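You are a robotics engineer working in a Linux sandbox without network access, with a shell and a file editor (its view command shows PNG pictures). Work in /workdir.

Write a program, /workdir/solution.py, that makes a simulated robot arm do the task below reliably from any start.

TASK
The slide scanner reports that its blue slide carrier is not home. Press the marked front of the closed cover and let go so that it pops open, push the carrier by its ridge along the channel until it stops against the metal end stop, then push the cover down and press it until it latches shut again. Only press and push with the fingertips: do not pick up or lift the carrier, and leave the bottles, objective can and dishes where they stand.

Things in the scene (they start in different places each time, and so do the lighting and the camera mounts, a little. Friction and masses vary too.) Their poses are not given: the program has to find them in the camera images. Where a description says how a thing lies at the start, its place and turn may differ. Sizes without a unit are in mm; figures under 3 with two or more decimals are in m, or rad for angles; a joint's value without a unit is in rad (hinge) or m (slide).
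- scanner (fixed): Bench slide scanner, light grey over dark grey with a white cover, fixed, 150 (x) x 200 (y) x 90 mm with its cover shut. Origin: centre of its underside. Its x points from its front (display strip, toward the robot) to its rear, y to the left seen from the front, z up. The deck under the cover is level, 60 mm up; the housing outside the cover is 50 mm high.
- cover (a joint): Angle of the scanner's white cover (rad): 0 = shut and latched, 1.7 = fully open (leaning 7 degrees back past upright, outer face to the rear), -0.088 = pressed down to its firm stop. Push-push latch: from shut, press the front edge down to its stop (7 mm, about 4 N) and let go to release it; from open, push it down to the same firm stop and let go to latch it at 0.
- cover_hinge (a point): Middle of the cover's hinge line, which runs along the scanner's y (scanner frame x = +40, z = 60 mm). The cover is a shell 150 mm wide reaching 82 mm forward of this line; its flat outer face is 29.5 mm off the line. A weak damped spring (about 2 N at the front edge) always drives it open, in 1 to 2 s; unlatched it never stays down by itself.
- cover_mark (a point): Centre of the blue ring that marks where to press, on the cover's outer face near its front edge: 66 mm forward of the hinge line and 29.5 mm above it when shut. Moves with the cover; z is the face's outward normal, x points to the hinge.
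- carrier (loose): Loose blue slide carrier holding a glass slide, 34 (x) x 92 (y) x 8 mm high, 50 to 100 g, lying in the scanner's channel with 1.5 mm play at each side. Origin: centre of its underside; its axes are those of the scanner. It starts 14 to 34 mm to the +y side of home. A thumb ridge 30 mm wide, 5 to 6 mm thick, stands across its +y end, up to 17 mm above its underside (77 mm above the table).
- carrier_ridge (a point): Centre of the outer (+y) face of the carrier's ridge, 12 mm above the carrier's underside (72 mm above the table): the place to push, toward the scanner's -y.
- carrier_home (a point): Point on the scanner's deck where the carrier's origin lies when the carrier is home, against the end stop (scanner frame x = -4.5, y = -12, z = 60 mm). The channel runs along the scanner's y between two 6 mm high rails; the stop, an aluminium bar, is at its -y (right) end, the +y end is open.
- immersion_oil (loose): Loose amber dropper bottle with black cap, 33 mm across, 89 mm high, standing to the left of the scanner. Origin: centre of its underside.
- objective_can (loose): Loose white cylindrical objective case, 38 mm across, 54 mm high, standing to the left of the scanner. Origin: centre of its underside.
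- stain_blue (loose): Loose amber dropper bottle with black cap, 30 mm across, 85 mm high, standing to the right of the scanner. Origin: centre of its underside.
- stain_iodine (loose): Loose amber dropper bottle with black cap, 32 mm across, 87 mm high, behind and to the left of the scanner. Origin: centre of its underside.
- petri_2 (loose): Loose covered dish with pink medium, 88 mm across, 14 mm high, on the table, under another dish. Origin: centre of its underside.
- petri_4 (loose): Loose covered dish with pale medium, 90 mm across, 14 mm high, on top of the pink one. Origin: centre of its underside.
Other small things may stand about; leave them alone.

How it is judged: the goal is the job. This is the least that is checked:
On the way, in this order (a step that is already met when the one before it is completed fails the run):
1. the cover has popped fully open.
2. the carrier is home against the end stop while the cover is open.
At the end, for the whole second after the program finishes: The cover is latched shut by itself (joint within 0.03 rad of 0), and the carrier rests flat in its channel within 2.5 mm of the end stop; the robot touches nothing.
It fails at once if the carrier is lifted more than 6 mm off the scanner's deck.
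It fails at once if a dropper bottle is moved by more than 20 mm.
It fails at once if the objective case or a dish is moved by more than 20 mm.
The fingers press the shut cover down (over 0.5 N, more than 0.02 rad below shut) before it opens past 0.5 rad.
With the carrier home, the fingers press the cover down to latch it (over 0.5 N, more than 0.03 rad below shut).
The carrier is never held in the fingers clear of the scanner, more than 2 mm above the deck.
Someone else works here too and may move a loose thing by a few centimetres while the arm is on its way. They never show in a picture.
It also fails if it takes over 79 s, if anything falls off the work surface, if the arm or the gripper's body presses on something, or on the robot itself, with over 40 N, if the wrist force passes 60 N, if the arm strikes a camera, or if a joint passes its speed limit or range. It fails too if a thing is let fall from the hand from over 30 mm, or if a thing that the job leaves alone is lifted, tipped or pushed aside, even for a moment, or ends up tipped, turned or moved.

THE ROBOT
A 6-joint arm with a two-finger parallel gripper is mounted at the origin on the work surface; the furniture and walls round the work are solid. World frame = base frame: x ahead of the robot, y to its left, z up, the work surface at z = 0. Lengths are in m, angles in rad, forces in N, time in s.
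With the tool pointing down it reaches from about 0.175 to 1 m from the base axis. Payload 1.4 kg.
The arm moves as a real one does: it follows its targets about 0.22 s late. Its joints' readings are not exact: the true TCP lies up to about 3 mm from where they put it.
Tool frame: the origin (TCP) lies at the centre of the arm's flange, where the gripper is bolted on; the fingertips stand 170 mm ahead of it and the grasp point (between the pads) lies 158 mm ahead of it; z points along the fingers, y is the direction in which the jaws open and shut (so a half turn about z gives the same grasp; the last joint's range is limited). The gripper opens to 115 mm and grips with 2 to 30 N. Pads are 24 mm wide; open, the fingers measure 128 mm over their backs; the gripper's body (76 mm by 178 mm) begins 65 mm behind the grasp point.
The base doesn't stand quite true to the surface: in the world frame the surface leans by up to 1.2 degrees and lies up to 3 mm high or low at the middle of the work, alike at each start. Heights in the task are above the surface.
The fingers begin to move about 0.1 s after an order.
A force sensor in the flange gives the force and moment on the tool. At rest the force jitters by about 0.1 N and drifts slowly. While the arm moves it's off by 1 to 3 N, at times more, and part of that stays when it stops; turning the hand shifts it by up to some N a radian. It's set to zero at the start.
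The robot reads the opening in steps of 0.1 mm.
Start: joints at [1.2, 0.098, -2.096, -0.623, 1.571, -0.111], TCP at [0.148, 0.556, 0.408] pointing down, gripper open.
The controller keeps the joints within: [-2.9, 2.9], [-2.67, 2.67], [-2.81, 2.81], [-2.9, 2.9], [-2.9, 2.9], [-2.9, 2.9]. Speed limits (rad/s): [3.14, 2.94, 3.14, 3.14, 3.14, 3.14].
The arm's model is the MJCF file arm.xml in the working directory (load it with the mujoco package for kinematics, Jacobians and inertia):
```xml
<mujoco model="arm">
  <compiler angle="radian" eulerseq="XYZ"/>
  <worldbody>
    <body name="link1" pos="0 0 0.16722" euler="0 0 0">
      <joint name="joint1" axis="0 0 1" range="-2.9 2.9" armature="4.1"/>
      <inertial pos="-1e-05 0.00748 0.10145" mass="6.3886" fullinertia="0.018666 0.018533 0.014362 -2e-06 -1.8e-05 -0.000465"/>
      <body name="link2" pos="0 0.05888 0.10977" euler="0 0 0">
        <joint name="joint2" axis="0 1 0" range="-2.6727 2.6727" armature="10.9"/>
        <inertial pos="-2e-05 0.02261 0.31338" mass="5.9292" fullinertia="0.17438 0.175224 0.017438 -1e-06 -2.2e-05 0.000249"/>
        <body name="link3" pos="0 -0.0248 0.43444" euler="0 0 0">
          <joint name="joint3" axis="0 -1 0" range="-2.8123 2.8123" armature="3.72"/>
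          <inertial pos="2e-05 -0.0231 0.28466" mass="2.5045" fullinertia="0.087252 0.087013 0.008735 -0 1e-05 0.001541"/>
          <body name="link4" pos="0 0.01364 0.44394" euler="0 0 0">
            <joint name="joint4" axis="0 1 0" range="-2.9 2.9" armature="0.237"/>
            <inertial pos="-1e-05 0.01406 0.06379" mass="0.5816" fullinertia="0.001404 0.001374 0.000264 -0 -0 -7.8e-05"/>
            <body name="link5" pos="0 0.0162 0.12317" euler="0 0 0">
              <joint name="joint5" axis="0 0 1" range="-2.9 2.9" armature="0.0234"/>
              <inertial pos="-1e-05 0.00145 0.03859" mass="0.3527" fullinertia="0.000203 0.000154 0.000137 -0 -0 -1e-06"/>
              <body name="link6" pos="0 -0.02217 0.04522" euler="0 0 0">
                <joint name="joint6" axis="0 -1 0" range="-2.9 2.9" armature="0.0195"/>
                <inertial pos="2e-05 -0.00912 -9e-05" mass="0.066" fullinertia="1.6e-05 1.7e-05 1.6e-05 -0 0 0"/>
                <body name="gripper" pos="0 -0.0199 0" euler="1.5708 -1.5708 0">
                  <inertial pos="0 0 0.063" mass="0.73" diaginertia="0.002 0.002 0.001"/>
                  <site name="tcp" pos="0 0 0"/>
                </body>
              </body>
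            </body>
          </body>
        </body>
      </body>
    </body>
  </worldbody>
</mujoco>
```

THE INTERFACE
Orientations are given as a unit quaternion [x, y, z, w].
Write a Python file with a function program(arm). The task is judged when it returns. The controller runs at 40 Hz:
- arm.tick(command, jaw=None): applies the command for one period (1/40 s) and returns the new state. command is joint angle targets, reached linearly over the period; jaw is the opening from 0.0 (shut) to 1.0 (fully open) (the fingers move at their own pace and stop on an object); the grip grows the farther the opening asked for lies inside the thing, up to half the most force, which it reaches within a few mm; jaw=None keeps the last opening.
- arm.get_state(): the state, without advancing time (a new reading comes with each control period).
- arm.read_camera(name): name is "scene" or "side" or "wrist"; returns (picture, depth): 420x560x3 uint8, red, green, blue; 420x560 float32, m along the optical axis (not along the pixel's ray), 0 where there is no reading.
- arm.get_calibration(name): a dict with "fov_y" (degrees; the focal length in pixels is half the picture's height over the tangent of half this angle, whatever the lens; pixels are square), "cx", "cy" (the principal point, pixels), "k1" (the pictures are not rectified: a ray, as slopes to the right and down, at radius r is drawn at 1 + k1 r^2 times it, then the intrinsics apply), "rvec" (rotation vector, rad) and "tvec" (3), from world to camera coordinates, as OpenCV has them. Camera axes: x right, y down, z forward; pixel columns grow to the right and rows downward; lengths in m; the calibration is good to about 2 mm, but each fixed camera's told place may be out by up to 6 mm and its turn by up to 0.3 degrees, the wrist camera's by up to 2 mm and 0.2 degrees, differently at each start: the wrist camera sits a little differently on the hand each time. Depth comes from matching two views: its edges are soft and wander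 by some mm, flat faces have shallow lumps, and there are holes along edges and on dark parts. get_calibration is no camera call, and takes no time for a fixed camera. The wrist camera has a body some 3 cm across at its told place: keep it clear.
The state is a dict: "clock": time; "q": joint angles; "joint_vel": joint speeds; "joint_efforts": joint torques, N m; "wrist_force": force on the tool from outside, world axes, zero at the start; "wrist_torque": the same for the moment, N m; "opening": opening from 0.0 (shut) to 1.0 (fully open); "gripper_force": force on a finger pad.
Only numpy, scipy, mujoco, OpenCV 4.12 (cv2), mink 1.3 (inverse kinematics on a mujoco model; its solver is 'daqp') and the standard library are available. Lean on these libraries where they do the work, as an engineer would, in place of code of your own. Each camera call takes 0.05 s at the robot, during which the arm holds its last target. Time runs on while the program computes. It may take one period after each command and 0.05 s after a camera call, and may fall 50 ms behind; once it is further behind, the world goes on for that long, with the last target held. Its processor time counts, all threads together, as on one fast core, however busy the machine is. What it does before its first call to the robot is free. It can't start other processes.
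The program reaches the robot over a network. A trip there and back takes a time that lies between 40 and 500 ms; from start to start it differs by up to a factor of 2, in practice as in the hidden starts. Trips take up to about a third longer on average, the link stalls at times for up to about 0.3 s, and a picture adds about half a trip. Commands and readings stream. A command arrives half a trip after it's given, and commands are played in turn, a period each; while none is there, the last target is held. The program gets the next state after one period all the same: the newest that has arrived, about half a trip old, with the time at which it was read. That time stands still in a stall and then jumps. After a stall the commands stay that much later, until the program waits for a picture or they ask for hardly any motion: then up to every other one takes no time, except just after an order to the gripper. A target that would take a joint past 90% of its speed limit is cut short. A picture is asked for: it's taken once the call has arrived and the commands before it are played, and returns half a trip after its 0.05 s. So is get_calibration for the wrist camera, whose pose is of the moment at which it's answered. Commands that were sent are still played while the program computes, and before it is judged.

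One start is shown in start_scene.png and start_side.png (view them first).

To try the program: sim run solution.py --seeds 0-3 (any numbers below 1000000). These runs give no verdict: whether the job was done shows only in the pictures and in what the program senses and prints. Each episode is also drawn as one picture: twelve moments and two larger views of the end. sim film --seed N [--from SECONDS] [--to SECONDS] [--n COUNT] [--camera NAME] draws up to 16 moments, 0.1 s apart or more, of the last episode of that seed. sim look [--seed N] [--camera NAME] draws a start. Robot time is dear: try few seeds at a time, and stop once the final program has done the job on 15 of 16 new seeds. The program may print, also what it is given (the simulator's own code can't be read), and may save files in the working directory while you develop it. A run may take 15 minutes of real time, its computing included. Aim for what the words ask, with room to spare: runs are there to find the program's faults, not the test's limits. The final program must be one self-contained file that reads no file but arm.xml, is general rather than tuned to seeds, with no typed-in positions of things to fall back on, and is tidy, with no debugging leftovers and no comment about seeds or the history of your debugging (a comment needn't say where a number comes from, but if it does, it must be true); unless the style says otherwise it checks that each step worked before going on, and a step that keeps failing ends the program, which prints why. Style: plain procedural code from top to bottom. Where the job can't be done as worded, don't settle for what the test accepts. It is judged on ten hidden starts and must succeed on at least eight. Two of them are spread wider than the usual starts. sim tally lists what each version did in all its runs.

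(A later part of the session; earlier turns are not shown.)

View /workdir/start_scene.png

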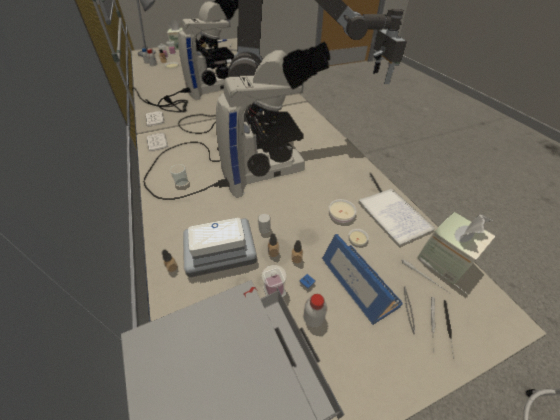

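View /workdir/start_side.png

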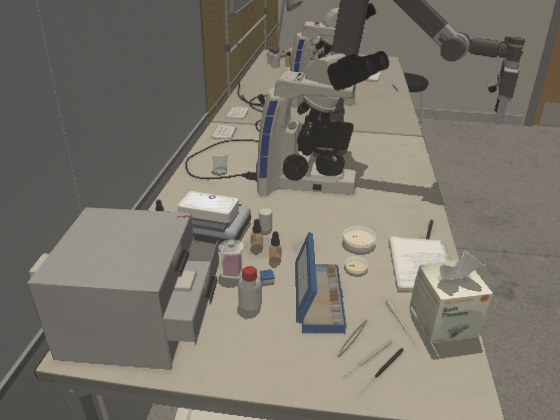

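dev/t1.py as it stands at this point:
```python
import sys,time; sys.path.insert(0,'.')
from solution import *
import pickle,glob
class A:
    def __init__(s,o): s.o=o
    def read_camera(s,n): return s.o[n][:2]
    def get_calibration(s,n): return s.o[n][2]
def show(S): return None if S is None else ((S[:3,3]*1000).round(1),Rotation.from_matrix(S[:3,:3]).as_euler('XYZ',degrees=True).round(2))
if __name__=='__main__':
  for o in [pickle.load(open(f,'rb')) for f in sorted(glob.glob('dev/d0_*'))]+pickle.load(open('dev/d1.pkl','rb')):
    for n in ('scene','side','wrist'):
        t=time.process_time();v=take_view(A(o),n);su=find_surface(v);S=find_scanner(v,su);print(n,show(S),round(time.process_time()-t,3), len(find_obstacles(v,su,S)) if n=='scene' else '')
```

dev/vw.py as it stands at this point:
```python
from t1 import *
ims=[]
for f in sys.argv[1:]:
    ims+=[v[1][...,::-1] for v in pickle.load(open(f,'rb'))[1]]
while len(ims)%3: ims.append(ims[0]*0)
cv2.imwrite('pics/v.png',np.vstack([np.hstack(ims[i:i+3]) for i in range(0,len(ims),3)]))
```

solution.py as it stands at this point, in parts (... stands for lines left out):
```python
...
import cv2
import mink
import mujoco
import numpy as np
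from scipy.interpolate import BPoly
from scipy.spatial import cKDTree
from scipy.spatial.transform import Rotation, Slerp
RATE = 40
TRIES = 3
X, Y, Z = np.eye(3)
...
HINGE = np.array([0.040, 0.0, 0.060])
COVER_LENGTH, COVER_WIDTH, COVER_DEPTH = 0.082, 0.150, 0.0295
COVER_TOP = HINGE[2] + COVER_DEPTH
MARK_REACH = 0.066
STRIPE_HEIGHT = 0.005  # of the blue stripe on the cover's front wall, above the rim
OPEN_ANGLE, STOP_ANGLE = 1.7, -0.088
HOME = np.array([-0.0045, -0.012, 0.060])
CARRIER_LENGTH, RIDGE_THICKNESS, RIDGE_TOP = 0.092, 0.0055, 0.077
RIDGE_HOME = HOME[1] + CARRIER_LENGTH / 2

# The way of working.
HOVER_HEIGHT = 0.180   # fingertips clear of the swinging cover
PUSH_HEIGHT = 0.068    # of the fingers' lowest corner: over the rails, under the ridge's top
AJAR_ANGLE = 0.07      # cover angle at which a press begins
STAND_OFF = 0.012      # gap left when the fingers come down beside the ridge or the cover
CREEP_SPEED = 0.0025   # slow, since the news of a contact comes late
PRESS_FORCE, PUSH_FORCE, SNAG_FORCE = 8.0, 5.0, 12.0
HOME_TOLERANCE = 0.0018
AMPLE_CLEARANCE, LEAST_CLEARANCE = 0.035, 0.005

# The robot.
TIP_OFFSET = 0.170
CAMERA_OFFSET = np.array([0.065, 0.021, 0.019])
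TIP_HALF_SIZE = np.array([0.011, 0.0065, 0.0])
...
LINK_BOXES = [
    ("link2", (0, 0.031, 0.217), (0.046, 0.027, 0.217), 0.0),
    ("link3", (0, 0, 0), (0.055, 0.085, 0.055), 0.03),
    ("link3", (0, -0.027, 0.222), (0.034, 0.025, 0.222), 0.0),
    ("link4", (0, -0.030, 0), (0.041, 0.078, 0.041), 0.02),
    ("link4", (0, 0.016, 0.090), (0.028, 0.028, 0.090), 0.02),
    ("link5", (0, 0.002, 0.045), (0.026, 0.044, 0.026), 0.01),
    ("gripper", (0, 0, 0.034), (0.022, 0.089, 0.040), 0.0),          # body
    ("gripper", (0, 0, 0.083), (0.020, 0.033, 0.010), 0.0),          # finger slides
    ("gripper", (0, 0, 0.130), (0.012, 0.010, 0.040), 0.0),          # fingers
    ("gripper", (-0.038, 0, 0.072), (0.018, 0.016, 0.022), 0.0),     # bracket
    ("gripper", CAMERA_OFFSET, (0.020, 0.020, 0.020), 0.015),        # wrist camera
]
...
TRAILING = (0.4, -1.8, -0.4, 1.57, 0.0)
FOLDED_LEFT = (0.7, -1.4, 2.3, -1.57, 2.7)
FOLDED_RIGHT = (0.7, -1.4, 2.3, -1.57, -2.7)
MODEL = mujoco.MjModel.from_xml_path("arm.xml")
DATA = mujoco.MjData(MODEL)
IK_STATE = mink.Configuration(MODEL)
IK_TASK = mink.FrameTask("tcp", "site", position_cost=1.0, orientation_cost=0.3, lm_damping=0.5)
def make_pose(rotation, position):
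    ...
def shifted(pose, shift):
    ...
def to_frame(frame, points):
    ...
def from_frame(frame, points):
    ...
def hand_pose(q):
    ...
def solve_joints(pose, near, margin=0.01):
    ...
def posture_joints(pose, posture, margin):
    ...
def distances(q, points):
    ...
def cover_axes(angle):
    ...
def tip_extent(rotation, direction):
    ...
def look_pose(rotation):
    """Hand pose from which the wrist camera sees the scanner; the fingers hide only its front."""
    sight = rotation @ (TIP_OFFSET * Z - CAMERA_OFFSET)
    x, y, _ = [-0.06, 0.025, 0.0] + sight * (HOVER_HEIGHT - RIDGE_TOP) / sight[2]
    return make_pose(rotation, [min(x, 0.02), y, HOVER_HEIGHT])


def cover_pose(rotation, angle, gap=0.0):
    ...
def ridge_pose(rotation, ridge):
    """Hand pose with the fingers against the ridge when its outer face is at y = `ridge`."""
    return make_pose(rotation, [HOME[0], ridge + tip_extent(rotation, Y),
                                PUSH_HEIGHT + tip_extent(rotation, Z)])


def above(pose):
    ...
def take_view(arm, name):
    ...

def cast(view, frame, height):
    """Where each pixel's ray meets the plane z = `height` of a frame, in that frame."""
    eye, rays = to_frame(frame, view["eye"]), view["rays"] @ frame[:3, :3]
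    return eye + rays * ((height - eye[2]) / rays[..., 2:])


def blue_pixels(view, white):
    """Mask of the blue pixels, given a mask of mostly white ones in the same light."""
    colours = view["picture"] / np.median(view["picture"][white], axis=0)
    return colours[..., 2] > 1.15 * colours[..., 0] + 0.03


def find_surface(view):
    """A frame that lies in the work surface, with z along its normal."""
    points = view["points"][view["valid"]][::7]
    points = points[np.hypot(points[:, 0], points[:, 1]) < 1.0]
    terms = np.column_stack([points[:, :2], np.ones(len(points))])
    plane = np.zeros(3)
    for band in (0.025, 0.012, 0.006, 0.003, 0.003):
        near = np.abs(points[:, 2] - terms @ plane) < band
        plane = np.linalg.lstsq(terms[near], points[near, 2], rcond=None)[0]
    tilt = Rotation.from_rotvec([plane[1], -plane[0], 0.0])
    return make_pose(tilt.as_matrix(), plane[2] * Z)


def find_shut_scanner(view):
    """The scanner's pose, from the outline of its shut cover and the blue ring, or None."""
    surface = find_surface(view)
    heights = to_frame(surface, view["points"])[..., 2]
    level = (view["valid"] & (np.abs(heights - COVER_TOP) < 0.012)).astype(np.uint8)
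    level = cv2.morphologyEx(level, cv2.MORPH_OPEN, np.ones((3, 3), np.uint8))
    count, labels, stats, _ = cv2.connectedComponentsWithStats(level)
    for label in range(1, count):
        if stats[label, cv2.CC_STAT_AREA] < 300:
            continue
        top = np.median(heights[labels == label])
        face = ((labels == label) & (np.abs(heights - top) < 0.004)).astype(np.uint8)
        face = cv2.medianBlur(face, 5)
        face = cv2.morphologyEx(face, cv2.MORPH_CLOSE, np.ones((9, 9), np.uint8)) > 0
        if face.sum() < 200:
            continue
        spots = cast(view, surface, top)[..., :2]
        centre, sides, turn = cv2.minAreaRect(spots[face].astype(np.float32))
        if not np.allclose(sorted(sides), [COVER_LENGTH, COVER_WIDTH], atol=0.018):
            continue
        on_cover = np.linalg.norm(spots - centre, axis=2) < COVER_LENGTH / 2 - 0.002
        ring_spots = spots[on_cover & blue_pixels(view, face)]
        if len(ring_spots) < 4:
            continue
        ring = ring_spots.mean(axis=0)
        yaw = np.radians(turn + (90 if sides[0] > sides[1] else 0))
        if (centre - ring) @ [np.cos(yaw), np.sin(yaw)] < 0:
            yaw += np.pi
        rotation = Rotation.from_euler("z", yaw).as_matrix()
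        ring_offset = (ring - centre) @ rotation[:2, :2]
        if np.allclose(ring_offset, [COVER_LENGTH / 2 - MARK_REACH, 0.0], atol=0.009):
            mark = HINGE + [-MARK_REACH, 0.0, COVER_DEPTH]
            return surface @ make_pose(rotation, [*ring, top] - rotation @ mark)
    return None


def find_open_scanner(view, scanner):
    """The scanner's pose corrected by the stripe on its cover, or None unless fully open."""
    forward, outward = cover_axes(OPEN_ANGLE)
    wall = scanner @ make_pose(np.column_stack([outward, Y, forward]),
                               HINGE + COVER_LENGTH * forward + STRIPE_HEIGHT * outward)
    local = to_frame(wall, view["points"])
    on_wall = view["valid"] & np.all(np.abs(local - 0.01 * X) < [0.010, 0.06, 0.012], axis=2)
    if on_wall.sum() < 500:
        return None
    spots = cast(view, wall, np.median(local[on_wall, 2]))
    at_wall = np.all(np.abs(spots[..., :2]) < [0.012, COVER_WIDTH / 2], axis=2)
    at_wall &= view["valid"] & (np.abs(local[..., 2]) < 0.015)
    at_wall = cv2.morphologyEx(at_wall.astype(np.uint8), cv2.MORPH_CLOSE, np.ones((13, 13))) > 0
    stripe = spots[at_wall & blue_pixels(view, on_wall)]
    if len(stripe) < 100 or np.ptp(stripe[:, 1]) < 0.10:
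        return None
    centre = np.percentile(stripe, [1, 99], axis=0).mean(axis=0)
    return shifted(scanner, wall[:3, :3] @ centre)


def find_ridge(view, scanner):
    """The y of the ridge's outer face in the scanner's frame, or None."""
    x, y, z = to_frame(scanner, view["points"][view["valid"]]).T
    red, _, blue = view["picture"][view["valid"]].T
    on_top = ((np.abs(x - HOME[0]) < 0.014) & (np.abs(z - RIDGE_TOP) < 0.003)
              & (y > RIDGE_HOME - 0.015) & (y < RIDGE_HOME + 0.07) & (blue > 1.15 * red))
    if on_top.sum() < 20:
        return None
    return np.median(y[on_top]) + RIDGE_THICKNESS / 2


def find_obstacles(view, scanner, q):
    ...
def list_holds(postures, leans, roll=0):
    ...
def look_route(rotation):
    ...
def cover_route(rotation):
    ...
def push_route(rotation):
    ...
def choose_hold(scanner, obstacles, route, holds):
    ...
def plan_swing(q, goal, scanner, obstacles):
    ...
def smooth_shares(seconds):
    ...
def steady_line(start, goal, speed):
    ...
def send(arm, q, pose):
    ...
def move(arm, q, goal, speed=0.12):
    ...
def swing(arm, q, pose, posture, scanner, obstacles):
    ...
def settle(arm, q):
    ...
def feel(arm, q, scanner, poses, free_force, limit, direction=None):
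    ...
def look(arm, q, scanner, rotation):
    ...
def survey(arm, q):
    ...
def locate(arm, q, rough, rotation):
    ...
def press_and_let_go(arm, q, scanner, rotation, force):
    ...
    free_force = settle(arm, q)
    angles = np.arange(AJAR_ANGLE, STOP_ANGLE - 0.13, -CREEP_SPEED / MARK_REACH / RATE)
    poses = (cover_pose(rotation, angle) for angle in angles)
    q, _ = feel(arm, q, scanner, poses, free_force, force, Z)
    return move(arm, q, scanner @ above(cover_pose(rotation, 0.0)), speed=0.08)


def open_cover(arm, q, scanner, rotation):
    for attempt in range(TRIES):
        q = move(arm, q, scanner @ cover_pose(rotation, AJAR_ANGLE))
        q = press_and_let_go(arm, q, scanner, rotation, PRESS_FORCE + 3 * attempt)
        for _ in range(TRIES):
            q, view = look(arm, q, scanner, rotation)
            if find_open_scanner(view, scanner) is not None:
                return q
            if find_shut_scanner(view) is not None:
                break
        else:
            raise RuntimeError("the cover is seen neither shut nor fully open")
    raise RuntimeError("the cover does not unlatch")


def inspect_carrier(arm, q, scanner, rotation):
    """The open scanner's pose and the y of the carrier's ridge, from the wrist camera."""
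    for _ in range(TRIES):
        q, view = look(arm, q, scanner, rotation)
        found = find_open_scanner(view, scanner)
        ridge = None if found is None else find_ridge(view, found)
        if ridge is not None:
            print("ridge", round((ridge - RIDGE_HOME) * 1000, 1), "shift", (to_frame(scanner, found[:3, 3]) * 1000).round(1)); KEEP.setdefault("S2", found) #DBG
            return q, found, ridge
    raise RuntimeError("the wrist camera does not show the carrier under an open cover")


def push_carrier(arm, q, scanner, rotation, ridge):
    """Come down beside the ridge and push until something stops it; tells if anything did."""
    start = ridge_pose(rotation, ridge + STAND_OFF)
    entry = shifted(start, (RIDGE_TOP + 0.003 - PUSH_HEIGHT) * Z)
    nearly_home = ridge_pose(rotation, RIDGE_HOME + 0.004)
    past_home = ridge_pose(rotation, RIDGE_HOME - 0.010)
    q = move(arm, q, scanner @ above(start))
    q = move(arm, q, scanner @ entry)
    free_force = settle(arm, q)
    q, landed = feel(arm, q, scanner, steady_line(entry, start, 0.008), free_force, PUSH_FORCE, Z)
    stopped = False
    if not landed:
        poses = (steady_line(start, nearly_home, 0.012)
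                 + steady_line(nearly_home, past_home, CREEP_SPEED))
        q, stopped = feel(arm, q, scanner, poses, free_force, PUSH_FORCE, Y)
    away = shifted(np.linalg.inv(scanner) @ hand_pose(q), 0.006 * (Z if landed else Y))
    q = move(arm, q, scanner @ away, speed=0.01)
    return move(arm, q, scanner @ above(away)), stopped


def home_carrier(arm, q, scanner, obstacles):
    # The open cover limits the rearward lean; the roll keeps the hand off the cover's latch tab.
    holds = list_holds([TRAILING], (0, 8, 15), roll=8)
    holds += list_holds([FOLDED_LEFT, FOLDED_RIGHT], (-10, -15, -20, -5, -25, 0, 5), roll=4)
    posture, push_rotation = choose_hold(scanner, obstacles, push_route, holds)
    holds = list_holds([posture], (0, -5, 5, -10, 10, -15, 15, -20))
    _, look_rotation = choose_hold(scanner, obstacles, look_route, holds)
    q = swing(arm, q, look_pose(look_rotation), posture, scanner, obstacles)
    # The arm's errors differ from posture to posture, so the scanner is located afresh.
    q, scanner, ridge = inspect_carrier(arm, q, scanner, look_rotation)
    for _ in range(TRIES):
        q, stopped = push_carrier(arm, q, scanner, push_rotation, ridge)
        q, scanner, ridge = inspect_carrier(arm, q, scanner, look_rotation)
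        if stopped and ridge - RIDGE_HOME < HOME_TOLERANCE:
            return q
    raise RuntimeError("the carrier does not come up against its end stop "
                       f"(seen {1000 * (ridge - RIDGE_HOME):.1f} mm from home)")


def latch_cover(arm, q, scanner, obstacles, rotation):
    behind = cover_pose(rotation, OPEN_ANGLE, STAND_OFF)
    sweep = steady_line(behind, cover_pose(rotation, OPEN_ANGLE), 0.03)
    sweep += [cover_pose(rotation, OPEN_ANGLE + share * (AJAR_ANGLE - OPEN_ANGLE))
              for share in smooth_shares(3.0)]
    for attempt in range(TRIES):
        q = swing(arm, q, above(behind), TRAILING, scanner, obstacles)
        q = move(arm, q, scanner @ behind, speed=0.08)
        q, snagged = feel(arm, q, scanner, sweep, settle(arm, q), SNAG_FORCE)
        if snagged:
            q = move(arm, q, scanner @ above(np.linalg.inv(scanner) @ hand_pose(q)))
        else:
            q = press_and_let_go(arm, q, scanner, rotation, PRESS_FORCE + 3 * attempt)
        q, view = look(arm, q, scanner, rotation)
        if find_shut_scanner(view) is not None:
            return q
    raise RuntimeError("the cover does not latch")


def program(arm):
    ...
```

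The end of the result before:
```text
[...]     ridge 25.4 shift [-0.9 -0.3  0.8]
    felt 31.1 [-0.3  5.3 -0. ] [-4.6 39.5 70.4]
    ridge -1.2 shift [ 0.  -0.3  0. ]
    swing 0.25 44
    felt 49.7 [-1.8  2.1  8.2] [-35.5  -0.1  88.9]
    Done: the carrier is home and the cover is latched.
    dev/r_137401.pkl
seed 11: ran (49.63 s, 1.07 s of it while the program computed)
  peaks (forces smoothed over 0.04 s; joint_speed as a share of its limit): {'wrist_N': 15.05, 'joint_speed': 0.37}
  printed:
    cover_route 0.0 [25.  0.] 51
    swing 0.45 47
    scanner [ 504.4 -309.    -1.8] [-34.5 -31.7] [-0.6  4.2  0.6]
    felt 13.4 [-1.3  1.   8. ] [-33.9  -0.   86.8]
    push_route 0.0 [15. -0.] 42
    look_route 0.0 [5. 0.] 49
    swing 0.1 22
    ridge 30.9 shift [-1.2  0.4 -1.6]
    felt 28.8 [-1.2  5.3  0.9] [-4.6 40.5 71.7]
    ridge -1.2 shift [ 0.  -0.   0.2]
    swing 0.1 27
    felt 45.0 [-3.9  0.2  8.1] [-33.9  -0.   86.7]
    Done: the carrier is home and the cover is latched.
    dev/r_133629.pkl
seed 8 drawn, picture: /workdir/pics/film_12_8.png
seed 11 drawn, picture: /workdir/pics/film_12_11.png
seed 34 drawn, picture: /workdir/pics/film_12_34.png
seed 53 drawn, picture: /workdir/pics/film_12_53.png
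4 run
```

```bash
cd /workdir; cat > dev/chk.py <<'E'
from t1 import *
import re
from scipy.ndimage import median_filter
txt=open(sys.argv[1]).read();rows=[]
for seed,f in zip(re.findall(r'seed (\d+):',txt),re.findall(r'dev/r_\d+.pkl',txt)):
    L,V,K=pickle.load(open(f,'rb'));S=K['S'];W=[v for v in V if v[0]=='wrist']
    def rect(v,S,z,xr,yr,res):
        c=v[3];fo=210/np.tan(np.radians(c['fov_y'])/2);gx,gy=np.meshgrid(np.arange(xr[1],xr[0],-res),np.arange(yr[1],yr[0],-res),indexing='ij')
        uv=cv2.projectPoints(from_frame(S,np.dstack([gx,gy,gx*0+z]).reshape(-1,3)),c['rvec'],c['tvec'],np.array([[fo,0,c['cx']],[0,fo,c['cy']],[0,0,1]]),np.array([c['k1'],0,0,0]))[0]
        return cv2.remap(v[1][...,::-1].copy(),uv.reshape(*gx.shape,2).astype(np.float32),None,cv2.INTER_CUBIC)
    op=[v for v in W if find_open_scanner(take_view(A({'w':v[1:4]}),'w'),S) is not None]
    car=cv2.resize(np.vstack([rect(v,K.get('S2',S),.068,(-.032,.022),(-.075,.08),.0005) for v in (op[min(1,len(op)-1)],op[-1])]),(300,210))
    row=np.hstack([cv2.resize(W[0][1][...,::-1],(280,210),interpolation=cv2.INTER_AREA),car,cv2.resize(W[-1][1][...,::-1],(280,210),interpolation=cv2.INTER_AREA)]);cv2.putText(row,seed,(3,205),0,.6,(0,255,255),2);rows.append(row)
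    clr=min(distances(q,K['ob']).min() for q in L[::4,7:13])
    tip=np.array([to_frame(S,hand_pose(q)[:3,3]) for q in L[:,7:13]]);F=L[:,13:16];dF=np.linalg.norm(F-median_filter(F,(21,1)),axis=1)
    v=take_view(A({'w':W[0][1:4]}),'w');P=v['points'][v['valid']];l=to_frame(S,P);P=P[(l[:,2]>.03)&(l[:,2]<.1)&((abs(l[:,0])>.085)|(abs(l[:,1])>.108))][::3];P=P[cKDTree(P).query(P,8)[0][:,-1]<.004]
    low=min(distances(q,P).min() for q in L[::6,7:13])
    print(seed,'looks',len(W),'clear tall %.0f low %.0f mm'%(clr*1000,low*1000),'free-air force jump %.1f N'%dF[tip[:,2]>.155].max())
if len(rows)%2: rows.append(rows[0]*0)
cv2.imwrite('pics/v.png',np.vstack([np.hstack(rows[i:i+2]) for i in range(0,len(rows),2)]))
E
python dev/chk.py dev/last.txt; sim film --seed 8 --from 15 --to 45 --n 16 --camera side
```

View /workdir/pics/v.png

```text
34 looks 5 clear tall 39 low 42 mm free-air force jump 3.1 N
8 looks 5 clear tall 39 low 61 mm free-air force jump 2.5 N
53 looks 5 clear tall 36 low 48 mm free-air force jump 3.1 N
11 looks 5 clear tall 39 low 48 mm free-air force jump 2.3 N
picture: /workdir/pics/part_0_8.png
```

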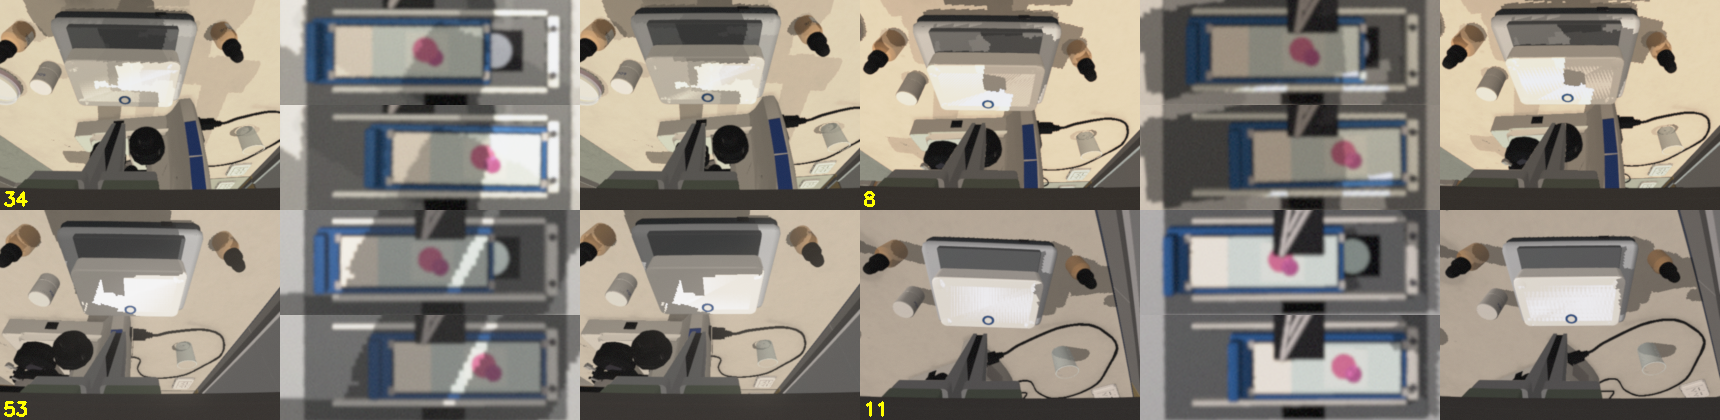

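View /workdir/pics/part_0_8.png

```bash
cd /workdir; cat > dev/t5.py <<'E'
from t1 import *
# replay saved pictures under harsher light casts
gains=[(1,1,1),(1.25,1.05,.8),(.85,1,1.25),(.45,.45,.45),(1.5,1.5,1.5),(1.7,1.4,1.1),(1.15,1.35,1.7)]
for f in sorted(glob.glob('dev/r_*')):
    L,V,K=pickle.load(open(f,'rb'));S=K['S'];out=[]
    for g in gains:
        vs=[take_view(A({'w':(np.clip(v[1]*np.array(g),0,255).astype(np.uint8),v[2],v[3])}),'w') for v in V];e=''
        for i in (0,1,-1):
            s=find_shut_scanner(vs[i]);e+='X' if s is None else '%d'%min(9,np.linalg.norm((s-S)[:2,3])*1000)
        e+='/'
        for i in (2,-3,-2):
            s=find_open_scanner(vs[i],S);e+='X' if s is None else '%d'%min(9,np.linalg.norm((s-S)[:3,3])*1000)
        r=None if s is None else find_ridge(vs[-2],s);e+=' X' if r is None else ' %4.1f'%((r-RIDGE_HOME)*1000)
        if any(find_shut_scanner(vs[i]) is not None for i in (2,-3)) or find_open_scanner(vs[1],S) is not None: e+=' FALSE'
        out.append(e)
    print(f,' | '.join(out))
E
python dev/t5.py; python - <<'E'
s=open('solution.py').read()
a=s.index('def blue_pixels');b=s.index('def find_surface')
s=s[:a]+'''def blue_pixels(view, region):
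    """Mask of the blue marking in a mostly white region, whatever the colour of the light."""
    colours = (view["picture"] + 1) / np.median(view["picture"][region] + 1, axis=0)
    red, blue = colours[..., 0], colours[..., 2]
    blueness = np.where(region & (red < 1.0), (blue - red) / (blue + red), 0.0)
    return blueness > max(0.04, 0.4 * np.sort(blueness[region])[-10:].mean())


'''+s[b:]
s=s.replace('spots[on_cover & blue_pixels(view, face)]','spots[blue_pixels(view, on_cover)]').replace('spots[at_wall & blue_pixels(view, on_wall)]','spots[blue_pixels(view, at_wall | on_wall)]')
s=s.replace('CARRIER_LENGTH, RIDGE_THICKNESS, RIDGE_TOP = 0.092, 0.0055, 0.077\n','CARRIER_LENGTH, RIDGE_TOP = 0.092, 0.077\nRIDGE_INSET = 0.0038  # from the middle of the ridge\'s top, as depth shows it, to its outer face\n').replace('RIDGE_THICKNESS / 2','RIDGE_INSET')
open('solution.py','w').write(s)
E
echo; python dev/t5.py
```

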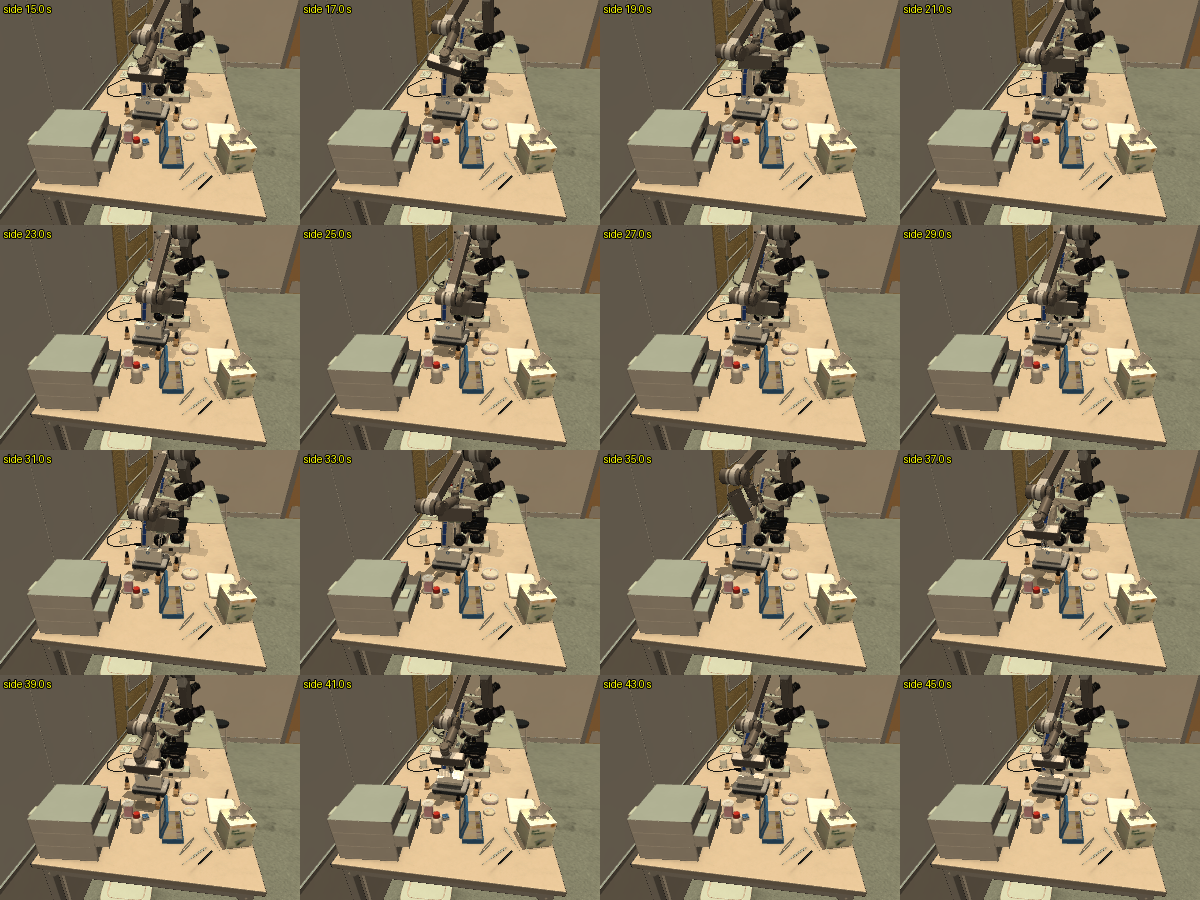

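```text
dev/r_131212.pkl 700/411 -1.0 | 600/211 -1.0 | 800/111 -1.1 | 700/411 -1.0 | 700/211 -0.9 | X11/211 -0.7 | 8XX/133  2.2
dev/r_133629.pkl 400/121 -1.2 | 400/121 -1.4 | 400/121 -1.3 | 400/121 -1.2 | 400/121 -1.2 | X10/121 -1.2 | 200/555  4.1
dev/r_137401.pkl 600/011 -1.2 | 80X/011 -1.8 | 700/011 -1.5 | 700/011 -1.2 | 700/011 -1.2 | XXX/366 -8.7 | 7XX/055  3.4
dev/r_154610.pkl 700/000 -1.1 | 6XX/655 -5.7 | 700/000 -0.8 | 700/000 -1.1 | 700/000 -0.7 | XXX/165 -6.1 | 9X0/044 -0.4
dev/r_157335.pkl 600/011 -1.1 | 900/011 -1.0 | 500/011 -1.0 | 600/011 -1.1 | 400/011 -1.0 | XXX/011 -1.1 | 500/511 -1.4

dev/r_131212.pkl 800/111  0.2 | 701/111  0.1 | 800/111  0.2 | 800/111  0.1 | 700/111  0.1 | X11/111  0.1 | 800/121  0.4
dev/r_133629.pkl 400/121 -0.3 | 400/111 -0.4 | 200/121 -0.3 | 400/121 -0.3 | 400/111 -0.2 | X11/121 -0.3 | 300/124 -0.3
dev/r_137401.pkl 700/111 -0.7 | 600/111 -0.8 | 700/111 -0.7 | 700/111 -0.7 | 600/111 -0.7 | XX2/115 -6.2 | 600/111 -0.2
dev/r_154610.pkl 600/000  0.1 | 700/000  0.0 | 600/000  0.1 | 600/000  0.1 | 700/000  0.2 | X11/000 -0.1 | 600/000  0.5
dev/r_157335.pkl 500/011  0.0 | 500/011  0.0 | 500/011  0.0 | 500/011 -0.1 | 400/011 -0.2 | X14/011 -0.0 | 500/000 -0.2
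```

```bash
cd /workdir; python - <<'E'
s=open('solution.py').read()
a=s.index('def open_cover');b=s.index('def inspect_carrier')
s=s[:a]+'''def inspect_cover(arm, q, scanner, rotation):
    """Whether the wrist camera shows the cover "open" or "shut"."""
    for _ in range(TRIES):
        q, view = look(arm, q, scanner, rotation)
        if find_open_scanner(view, scanner) is not None:
            return q, "open"
        if find_shut_scanner(view) is not None:
            return q, "shut"
    raise RuntimeError("the cover is seen neither shut nor fully open")


def open_cover(arm, q, scanner, rotation):
    """Press the mark and let go, until the cover is seen fully open."""
    for attempt in range(TRIES):
        q = move(arm, q, scanner @ cover_pose(rotation, AJAR_ANGLE))
        q = press_and_let_go(arm, q, scanner, rotation, PRESS_FORCE + 3 * attempt)
        q, cover = inspect_cover(arm, q, scanner, rotation)
        print(f"After the press to release it, the cover is {cover}.")
        if cover == "open":
            return q
    raise RuntimeError("the cover does not unlatch")


'''+s[b:]
s=s.replace('''        q, view = look(arm, q, scanner, rotation)
        if find_shut_scanner(view) is not None:
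            return q
    raise RuntimeError("the cover does not latch")''','''        q, cover = inspect_cover(arm, q, scanner, rotation)
        print(f"After the press to latch it, the cover is {cover}.")
        if cover == "shut":
            return q
    raise RuntimeError("the cover does not latch")''')
s=s.replace('''        if stopped and ridge - RIDGE_HOME < HOME_TOLERANCE:
            return q
    raise RuntimeError("the carrier does not come up against its end stop "
                       f"(seen {1000 * (ridge - RIDGE_HOME):.1f} mm from home)")''','''        if stopped and ridge - RIDGE_HOME < HOME_TOLERANCE:
            return q
    raise RuntimeError("the carrier does not come up against its end stop")''')
s=s.replace('''            return q, found, ridge
''','''            print(f"The carrier is {1000 * (ridge - RIDGE_HOME):.1f} mm from home.")
            return q, found, ridge
''')
s=s.replace('''def home_carrier(arm, q, scanner, obstacles):
''','''def home_carrier(arm, q, scanner, obstacles):
    """Push the carrier until the end stop is felt and the carrier is seen at home."""
''').replace('''def latch_cover(arm, q, scanner, obstacles, rotation):
''','''def latch_cover(arm, q, scanner, obstacles, rotation):
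    """Sweep the cover down from behind, press it and let go, until it is seen to stay shut."""
''').replace('8.0, 5.0, 12.0','8.0, 6.0, 12.0')
open('solution.py','w').write(s)
E
cat solution.py dev/wrap.py > dev/run.py; sim run dev/run.py --seeds 60,51,30,15,0 | tee dev/last.txt; python dev/chk.py dev/last.txt
```

View /workdir/pics/v.png

```text
seed 60: ran (47.34 s, 0.79 s of it while the program computed)
  peaks (forces smoothed over 0.04 s; joint_speed as a share of its limit): {'wrist_N': 13.11, 'joint_speed': 0.36}
  printed:
    cover_route 0.0 [25.  0.] 52
    swing 0.45 56
    scanner [ 627.3 -158.5   -3.9] [1.4 2.3] [-3.4 -1.2  2.9]
    felt 11.8 [-0.9  1.9  8.2] [-33.2  -0.1  88.5]
    After the press to release it, the cover is open.
    push_route 0.0 [15. -0.] 26
    look_route 0.0 [0. 0.] 46
    swing 0.1 24
    ridge 24.8 shift [-0.6  0.  -0.5]
    The carrier is 24.8 mm from home.
    felt 26.7 [-0.2  6.1  1.5] [-4.4 41.  71.7]
    ridge 0.2 shift [-0.1 -0.   0.2]
    The carrier is 0.2 mm from home.
    swing 0.1 30
    felt 42.7 [-3.5  1.5  8.3] [-33.2  -0.   88.4]
    After the press to latch it, the cover is shut.
    Done: the carrier is home and the cover is latched.
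    dev/r_74922.pkl
seed 51: ran (48.64 s, 0.74 s of it while the program computed)
  peaks (forces smoothed over 0.04 s; joint_speed as a share of its limit): {'wrist_N': 15.28, 'joint_speed': 0.37}
  printed:
    cover_route 0.0 [25.  0.] 35
    swing 0.45 46
    scanner [ 504.4 -335.1   -3.3] [-26.8 -26.7] [ 0.9  4.1 -4.3]
    felt 12.6 [0.1 0.8 8.3] [-33.1  -0.1  88.6]
    After the press to release it, the cover is open.
    push_route 0.0 [15. -0.] 35
    look_route 0.0 [0. 0.] 35
    swing 0.1 21
    ridge 18.2 shift [-0.7 -0.  -1.1]
    The carrier is 18.2 mm from home.
    felt 27.8 [0.6 6.2 0.9] [-4.4 39.  71.7]
    ridge -0.1 shift [-0.  -0.1  0.1]
    The carrier is -0.1 mm from home.
    swing 0.25 28
    felt 44.0 [-2.5  1.6  8.1] [-33.1  -0.   88.5]
    After the press to latch it, the cover is shut.
    Done: the carrier is home and the cover is latched.
    dev/r_115390.pkl
seed 30: ran (48.03 s, 0.82 s of it while the program computed)
  peaks (forces smoothed over 0.04 s; joint_speed as a share of its limit): {'wrist_N': 14.95, 'joint_speed': 0.37}
  printed:
    cover_route 0.0 [10.  0.] 36
    swing 0.45 34
    scanner [ 617.1 -195.6   -3.9] [-13.3 -12.7] [-6.8 -3.   1.6]
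    felt 12.0 [-1.9 -0.4  8.1] [-30.5  -0.1  85.6]
    After the press to release it, the cover is open.
    push_route 0.0 [8. 0.] 35
    look_route 0.0 [0. 0.] 55
    swing 0.1 29
    ridge 31.0 shift [-0.6 -0.3 -0.8]
    The carrier is 31.0 mm from home.
    felt 27.8 [-1.8  6.   1.9] [-4.5 39.5 70.4]
    ridge -0.5 shift [-0.1  0.2  0.1]
    The carrier is -0.5 mm from home.
    swing 0.1 35
    felt 43.6 [-6.1  2.5  8.2] [-30.5   0.   85.4]
    After the press to latch it, the cover is shut.
    Done: the carrier is home and the cover is latched.
    dev/r_101035.pkl
seed 15: ran (53.23 s, 0.74 s of it while the program computed)
  peaks (forces smoothed over 0.04 s; joint_speed as a share of its limit): {'wrist_N': 15.15, 'joint_speed': 0.7}
  printed:
    cover_route 0.0 [35.  0.] 43
    swing 0.45 31
    scanner [529.5 -84.8  -0.9] [-33.8 -35.3] [-0.6  2.7  3.9]
    felt 12.4 [ 0.1 -1.8  8.1] [-35.9   0.1  87.8]
    After the press to release it, the cover is open.
    push_route -2.7 [-20.   0.] 39
    look_route -2.7 [0. 0.] 47
    swing 0.25 37
    ridge 17.0 shift [-0.9 -0.9  0.9]
    The carrier is 17.0 mm from home.
    felt 29.9 [-0.5  6.1  0. ] [-4.6 38.5 72.2]
    ridge 0.4 shift [ 0.1 -0.3 -0. ]
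    The carrier is 0.4 mm from home.
    swing 0.25 44
    felt 48.6 [-2.4 -2.3  8. ] [-36.    0.1  87.7]
    After the press to latch it, the cover is shut.
    Done: the carrier is home and the cover is latched.
    dev/r_108637.pkl
seed 0: ran (58.13 s, 0.91 s of it while the program computed)
  peaks (forces smoothed over 0.04 s; joint_speed as a share of its limit): {'wrist_N': 18.11, 'joint_speed': 0.69}
  printed:
    cover_route 0.0 [25.  0.] 41
    swing 0.45 28
    scanner [ 510.2 -229.5   -0.7] [-34.6 -34.1] [-0.4 -0.2 -4.1]
    felt 13.8 [-1.2 -2.   8.1] [-34.3   0.   85.8]
    After the press to release it, the cover is open.
    push_route 2.7 [-25.  40.] 49
    look_route 2.7 [ 0. 30.] 37
    swing 0.25 40
    ridge 31.8 shift [-0.7 -1.1  0.3]
    The carrier is 31.8 mm from home.
    felt 33.1 [-0.   6.1  1.5] [-4.3 45.8 73.3]
    ridge 0.6 shift [ 0.1 -0.2  0. ]
    The carrier is 0.6 mm from home.
    swing 0.25 42
    felt 53.0 [-3.6 -0.2  8.2] [-34.4   0.   85.7]
    After the press to latch it, the cover is shut.
    Done: the carrier is home and the cover is latched.
    dev/r_108715.pkl
seed 0 drawn, picture: /workdir/pics/film_17_0.png
seed 15 drawn, picture: /workdir/pics/film_17_15.png
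seed 30 drawn, picture: /workdir/pics/film_17_30.png
seed 51 drawn, picture: /workdir/pics/film_17_51.png
seed 60 drawn, picture: /workdir/pics/film_17_60.png
5 run
60 looks 5 clear tall 27 low 55 mm free-air force jump 2.6 N
51 looks 5 clear tall 34 low 55 mm free-air force jump 2.3 N
30 looks 5 clear tall 36 low 46 mm free-air force jump 2.9 N
15 looks 5 clear tall 44 low 76 mm free-air force jump 2.6 N
0 looks 5 clear tall 37 low 39 mm free-air force jump 2.5 N
```

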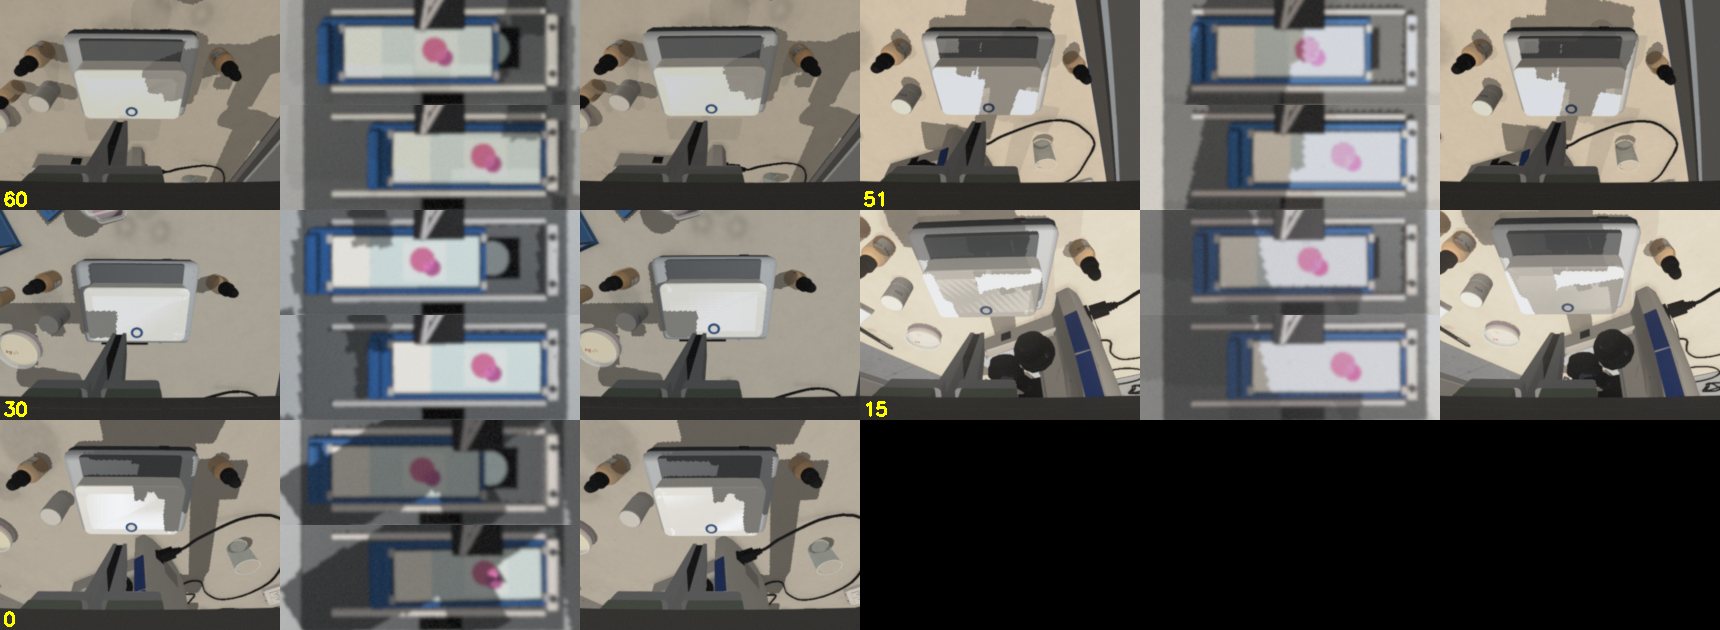

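```bash
cd /workdir; python - <<'E'
s=open('solution.py').read()
s=s.replace("PUSH_HEIGHT = 0.068    # of the fingers' lowest corner: over the rails, under the ridge's top","PUSH_HEIGHT = 0.070    # fingertips well over the deck and under the ridge's top")
s=s.replace('''[HOME[0], ridge + tip_extent(rotation, Y),
                                PUSH_HEIGHT + tip_extent(rotation, Z)])''','[HOME[0], ridge + tip_extent(rotation, Y), PUSH_HEIGHT])')
s=s.replace('(RIDGE_TOP + 0.003 - PUSH_HEIGHT) * Z','(RIDGE_TOP + tip_extent(rotation, Z) + 0.003 - PUSH_HEIGHT) * Z').replace('[-0.06, 0.025, 0.0]','[-0.06, 0.03, 0.0]')
open('dev/solution_dbg.py','w').write(s)
open('solution.py','w').write(''.join(l for l in s.splitlines(True) if '#DBG' not in l))
E
OMP_NUM_THREADS=1 python dev/t2.py 400 | cut -c1-60; grep -n "KEEP\|DBG\|seed" solution.py; awk 'length>100' solution.py; sed -n '/^# -* motion/,$p' solution.py
```

```text
369
0.487 -0.038   0 minclr 4 t 15.0 v 0.73 After the press to r
0.505 -0.035   4 minclr 6 t 78.9 v 2.23 After the press to r
0.478 -0.042 -14 minclr 8 t 82.2 v 2.13 After the press to r
0.481 -0.283   9 minclr 10 t 79.8 v 2.23 After the press to 
0.482 -0.059  -2 minclr 10 t 81.8 v 2.23 After the press to 
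0.499 -0.058   8 minclr 13 t 79.3 v 2.24 After the press to 
0.581 -0.054 -40 minclr 13 t 75.7 v 1.17 After the press to 
0.515 -0.047   7 minclr 14 t 80.1 v 2.23 After the press to 
0.500 -0.034  -2 minclr 16 t 80.5 v 2.23 After the press to 
0.522 -0.048   8 minclr 16 t 79.0 v 2.23 After the press to 
0.511 -0.067   6 minclr 17 t 80.2 v 2.23 After the press to 
0.466 -0.266 -20 minclr 19 t 81.8 v 2.23 After the press to 
0.478 -0.268  -2 minclr 19 t 80.7 v 2.23 After the press to 
0.475 -0.227 -13 minclr 20 t 79.5 v 2.23 After the press to 
stopped:
0.487 -0.038   0 minclr 4 t 15.0 v 0.73 After the press to r
0.492 -0.039   5 minclr 251 t 0.0 v 0.00 Stopped: there is n
tmax 83.2 vmax 2.24
# ---------------------------------------------------------------- motion

def smooth_shares(seconds):
    """Shares of a move from rest to rest, one for each control period."""
    return (1 - np.cos(np.linspace(0, np.pi, int(seconds * RATE) + 2)[1:])) / 2


def steady_line(start, goal, speed):
    """Poses along a line at an even speed, one for each control period."""
    shift = goal[:3, 3] - start[:3, 3]
    shares = np.linspace(0, 1, int(np.linalg.norm(shift) / speed * RATE) + 2)
    return [shifted(start, share * shift) for share in shares]


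def send(arm, q, pose):
    """Aim the hand at a pose for one period; returns the joint target and the arm's state."""
    q = solve_joints(pose, q)
    if q is None:
        raise RuntimeError("a pose on the way is out of the arm's reach")
    return q, arm.tick(q)


def move(arm, q, goal, speed=0.12):
    """Move the fingertips in a straight line at a mean speed."""
    start = hand_pose(q)
    ends = Rotation.from_matrix([start[:3, :3], goal[:3, :3]])
    turn, shift = Slerp([0, 1], ends), goal[:3, 3] - start[:3, 3]
    seconds = max(0.4, np.linalg.norm(shift) / speed, (ends[0].inv() * ends[1]).magnitude() / 0.5)
    for share in smooth_shares(seconds):
        q, _ = send(arm, q, make_pose(turn(share).as_matrix(), start[:3, 3] + share * shift))
    return q


def swing(arm, q, pose, posture, scanner, obstacles):
    """Go over the obstacles to a hand pose given in the scanner's frame, fingers shut."""
    goal = posture_joints(scanner @ pose, posture, margin=0.01)
    if goal is None:
        raise RuntimeError("the scanner is out of the arm's reach")
    curve = plan_swing(q, goal, scanner, obstacles)
    travel = np.abs(np.diff(curve(np.linspace(0, 1, 20)), axis=0)).sum(axis=0)
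    mean_speeds = [0.5, 0.35, 0.5, 0.95, 0.95, 0.95]
    for share in smooth_shares(max(1.2, *travel / mean_speeds)):
        arm.tick(curve(share), jaw=0.0)
    return goal


def settle(arm, q):
    """Wait until the arm reports that it is at its target; returns the mean wrist force there."""
    for _ in range(int(1.5 * RATE)):
        if np.abs(arm.tick(q)["q"] - q).max() < 1e-3:
            break
    return np.mean([arm.tick(q)["wrist_force"] for _ in range(6)], axis=0)


def feel(arm, q, scanner, poses, free_force, limit, direction=None):
    """Follow poses in the scanner's frame until the force on the hand grows by `limit`.

    With a direction, only the force along it counts. Returns the joint target and
    whether the force ended the move.
    """
    forces, clocks = [], []
    for pose in poses:
        q, state = send(arm, q, scanner @ pose)
        while clocks[-3:] == 3 * [state["clock"]]:  # the link has stalled: do not go on blind
            state = arm.tick(q)
        clocks.append(state["clock"])
        forces.append((state["wrist_force"] - free_force) @ scanner[:3, :3])
        force = np.mean(forces[-3:], axis=0)
        if (np.linalg.norm(force) if direction is None else force @ direction) > limit:
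            return q, True
    return q, False


def look(arm, q, scanner, rotation):
    """Go to the viewing pose and take a wrist picture at rest."""
    goal = scanner @ look_pose(rotation)
    if not np.allclose(hand_pose(q), goal, atol=1e-3):
        q = move(arm, q, goal)
    settle(arm, q)
    return q, take_view(arm, "wrist")


# ---------------------------------------------------------------- the steps of the job

def survey(arm, q):
    """The scanner's rough pose and the tall things round it, from the fixed cameras."""
    for _ in range(TRIES):
        view = take_view(arm, "scene")
        scanner = find_shut_scanner(view)
        if scanner is None:
            scanner = find_shut_scanner(take_view(arm, "side"))
        if scanner is not None:
            return scanner, find_obstacles(view, scanner, q)
    raise RuntimeError("the fixed cameras do not show a shut scanner")


def locate(arm, q, rough, rotation):
    """The scanner's pose, from the wrist camera."""
    for _ in range(TRIES):
        q, view = look(arm, q, rough, rotation)
        scanner = find_shut_scanner(view)
        if scanner is not None:
            return q, scanner
    raise RuntimeError("the wrist camera does not show a shut scanner")


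def press_and_let_go(arm, q, scanner, rotation, force):
    """From just over the mark, press the cover to its firm stop and rise out of its way."""
    free_force = settle(arm, q)
    angles = np.arange(AJAR_ANGLE, STOP_ANGLE - 0.13, -CREEP_SPEED / MARK_REACH / RATE)
    poses = (cover_pose(rotation, angle) for angle in angles)
    q, _ = feel(arm, q, scanner, poses, free_force, force, Z)
    return move(arm, q, scanner @ above(cover_pose(rotation, 0.0)), speed=0.08)


def inspect_cover(arm, q, scanner, rotation):
    """Whether the wrist camera shows the cover "open" or "shut"."""
    for _ in range(TRIES):
        q, view = look(arm, q, scanner, rotation)
        if find_open_scanner(view, scanner) is not None:
            return q, "open"
        if find_shut_scanner(view) is not None:
            return q, "shut"
    raise RuntimeError("the cover is seen neither shut nor fully open")


def open_cover(arm, q, scanner, rotation):
    """Press the mark and let go, until the cover is seen fully open."""
    for attempt in range(TRIES):
        q = move(arm, q, scanner @ cover_pose(rotation, AJAR_ANGLE))
        q = press_and_let_go(arm, q, scanner, rotation, PRESS_FORCE + 3 * attempt)
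        q, cover = inspect_cover(arm, q, scanner, rotation)
        print(f"After the press to release it, the cover is {cover}.")
        if cover == "open":
            return q
    raise RuntimeError("the cover does not unlatch")


def inspect_carrier(arm, q, scanner, rotation):
    """The open scanner's pose and the y of the carrier's ridge, from the wrist camera."""
    for _ in range(TRIES):
        q, view = look(arm, q, scanner, rotation)
        found = find_open_scanner(view, scanner)
        ridge = None if found is None else find_ridge(view, found)
        if ridge is not None:
            print(f"The carrier is {1000 * (ridge - RIDGE_HOME):.1f} mm from home.")
            return q, found, ridge
    raise RuntimeError("the wrist camera does not show the carrier under an open cover")


def push_carrier(arm, q, scanner, rotation, ridge):
    """Come down beside the ridge and push until something stops it; tells if anything did."""
    start = ridge_pose(rotation, ridge + STAND_OFF)
    entry = shifted(start, (RIDGE_TOP + tip_extent(rotation, Z) + 0.003 - PUSH_HEIGHT) * Z)
    nearly_home = ridge_pose(rotation, RIDGE_HOME + 0.004)
    past_home = ridge_pose(rotation, RIDGE_HOME - 0.010)
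    q = move(arm, q, scanner @ above(start))
    q = move(arm, q, scanner @ entry)
    free_force = settle(arm, q)
    q, landed = feel(arm, q, scanner, steady_line(entry, start, 0.008), free_force, PUSH_FORCE, Z)
    stopped = False
    if not landed:
        poses = (steady_line(start, nearly_home, 0.012)
                 + steady_line(nearly_home, past_home, CREEP_SPEED))
        q, stopped = feel(arm, q, scanner, poses, free_force, PUSH_FORCE, Y)
    away = shifted(np.linalg.inv(scanner) @ hand_pose(q), 0.006 * (Z if landed else Y))
    q = move(arm, q, scanner @ away, speed=0.01)
    return move(arm, q, scanner @ above(away)), stopped


def home_carrier(arm, q, scanner, obstacles):
    """Push the carrier until the end stop is felt and the carrier is seen at home."""
    # The open cover limits the rearward lean; the roll keeps the hand off the cover's latch tab.
    holds = list_holds([TRAILING], (0, 8, 15), roll=8)
    holds += list_holds([FOLDED_LEFT, FOLDED_RIGHT], (-10, -15, -20, -5, -25, 0, 5), roll=4)
    posture, push_rotation = choose_hold(scanner, obstacles, push_route, holds)
    holds = list_holds([posture], (0, -5, 5, -10, 10, -15, 15, -20))
    _, look_rotation = choose_hold(scanner, obstacles, look_route, holds)
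    q = swing(arm, q, look_pose(look_rotation), posture, scanner, obstacles)
    # The arm's errors differ from posture to posture, so the scanner is located afresh.
    q, scanner, ridge = inspect_carrier(arm, q, scanner, look_rotation)
    for _ in range(TRIES):
        q, stopped = push_carrier(arm, q, scanner, push_rotation, ridge)
        q, scanner, ridge = inspect_carrier(arm, q, scanner, look_rotation)
        if stopped and ridge - RIDGE_HOME < HOME_TOLERANCE:
            return q
    raise RuntimeError("the carrier does not come up against its end stop")


def latch_cover(arm, q, scanner, obstacles, rotation):
    """Sweep the cover down from behind, press it and let go, until it is seen to stay shut."""
    behind = cover_pose(rotation, OPEN_ANGLE, STAND_OFF)
    sweep = steady_line(behind, cover_pose(rotation, OPEN_ANGLE), 0.03)
    sweep += [cover_pose(rotation, OPEN_ANGLE + share * (AJAR_ANGLE - OPEN_ANGLE))
              for share in smooth_shares(3.0)]
    for attempt in range(TRIES):
        q = swing(arm, q, above(behind), TRAILING, scanner, obstacles)
        q = move(arm, q, scanner @ behind, speed=0.08)
        q, snagged = feel(arm, q, scanner, sweep, settle(arm, q), SNAG_FORCE)
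        if snagged:
            q = move(arm, q, scanner @ above(np.linalg.inv(scanner) @ hand_pose(q)))
        else:
            q = press_and_let_go(arm, q, scanner, rotation, PRESS_FORCE + 3 * attempt)
        q, cover = inspect_cover(arm, q, scanner, rotation)
        print(f"After the press to latch it, the cover is {cover}.")
        if cover == "shut":
            return q
    raise RuntimeError("the cover does not latch")


def program(arm):
    q = arm.get_state()["q"]
    try:
        rough, obstacles = survey(arm, q)
        holds = list_holds([TRAILING], (25, 30, 20, 35, 15, 40, 10, 5))
        _, rotation = choose_hold(rough, obstacles, cover_route, holds)
        q = swing(arm, q, look_pose(rotation), TRAILING, rough, obstacles)
        q, scanner = locate(arm, q, rough, rotation)
        obstacles = obstacles + scanner[:3, 3] - rough[:3, 3]  # take out the fixed camera's error
        q = open_cover(arm, q, scanner, rotation)
        q = home_carrier(arm, q, scanner, obstacles)
        latch_cover(arm, q, scanner, obstacles, rotation)
    except RuntimeError as reason:
        print(f"Stopped: {reason}.")
    else:
        print("Done: the carrier is home and the cover is latched.")
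```

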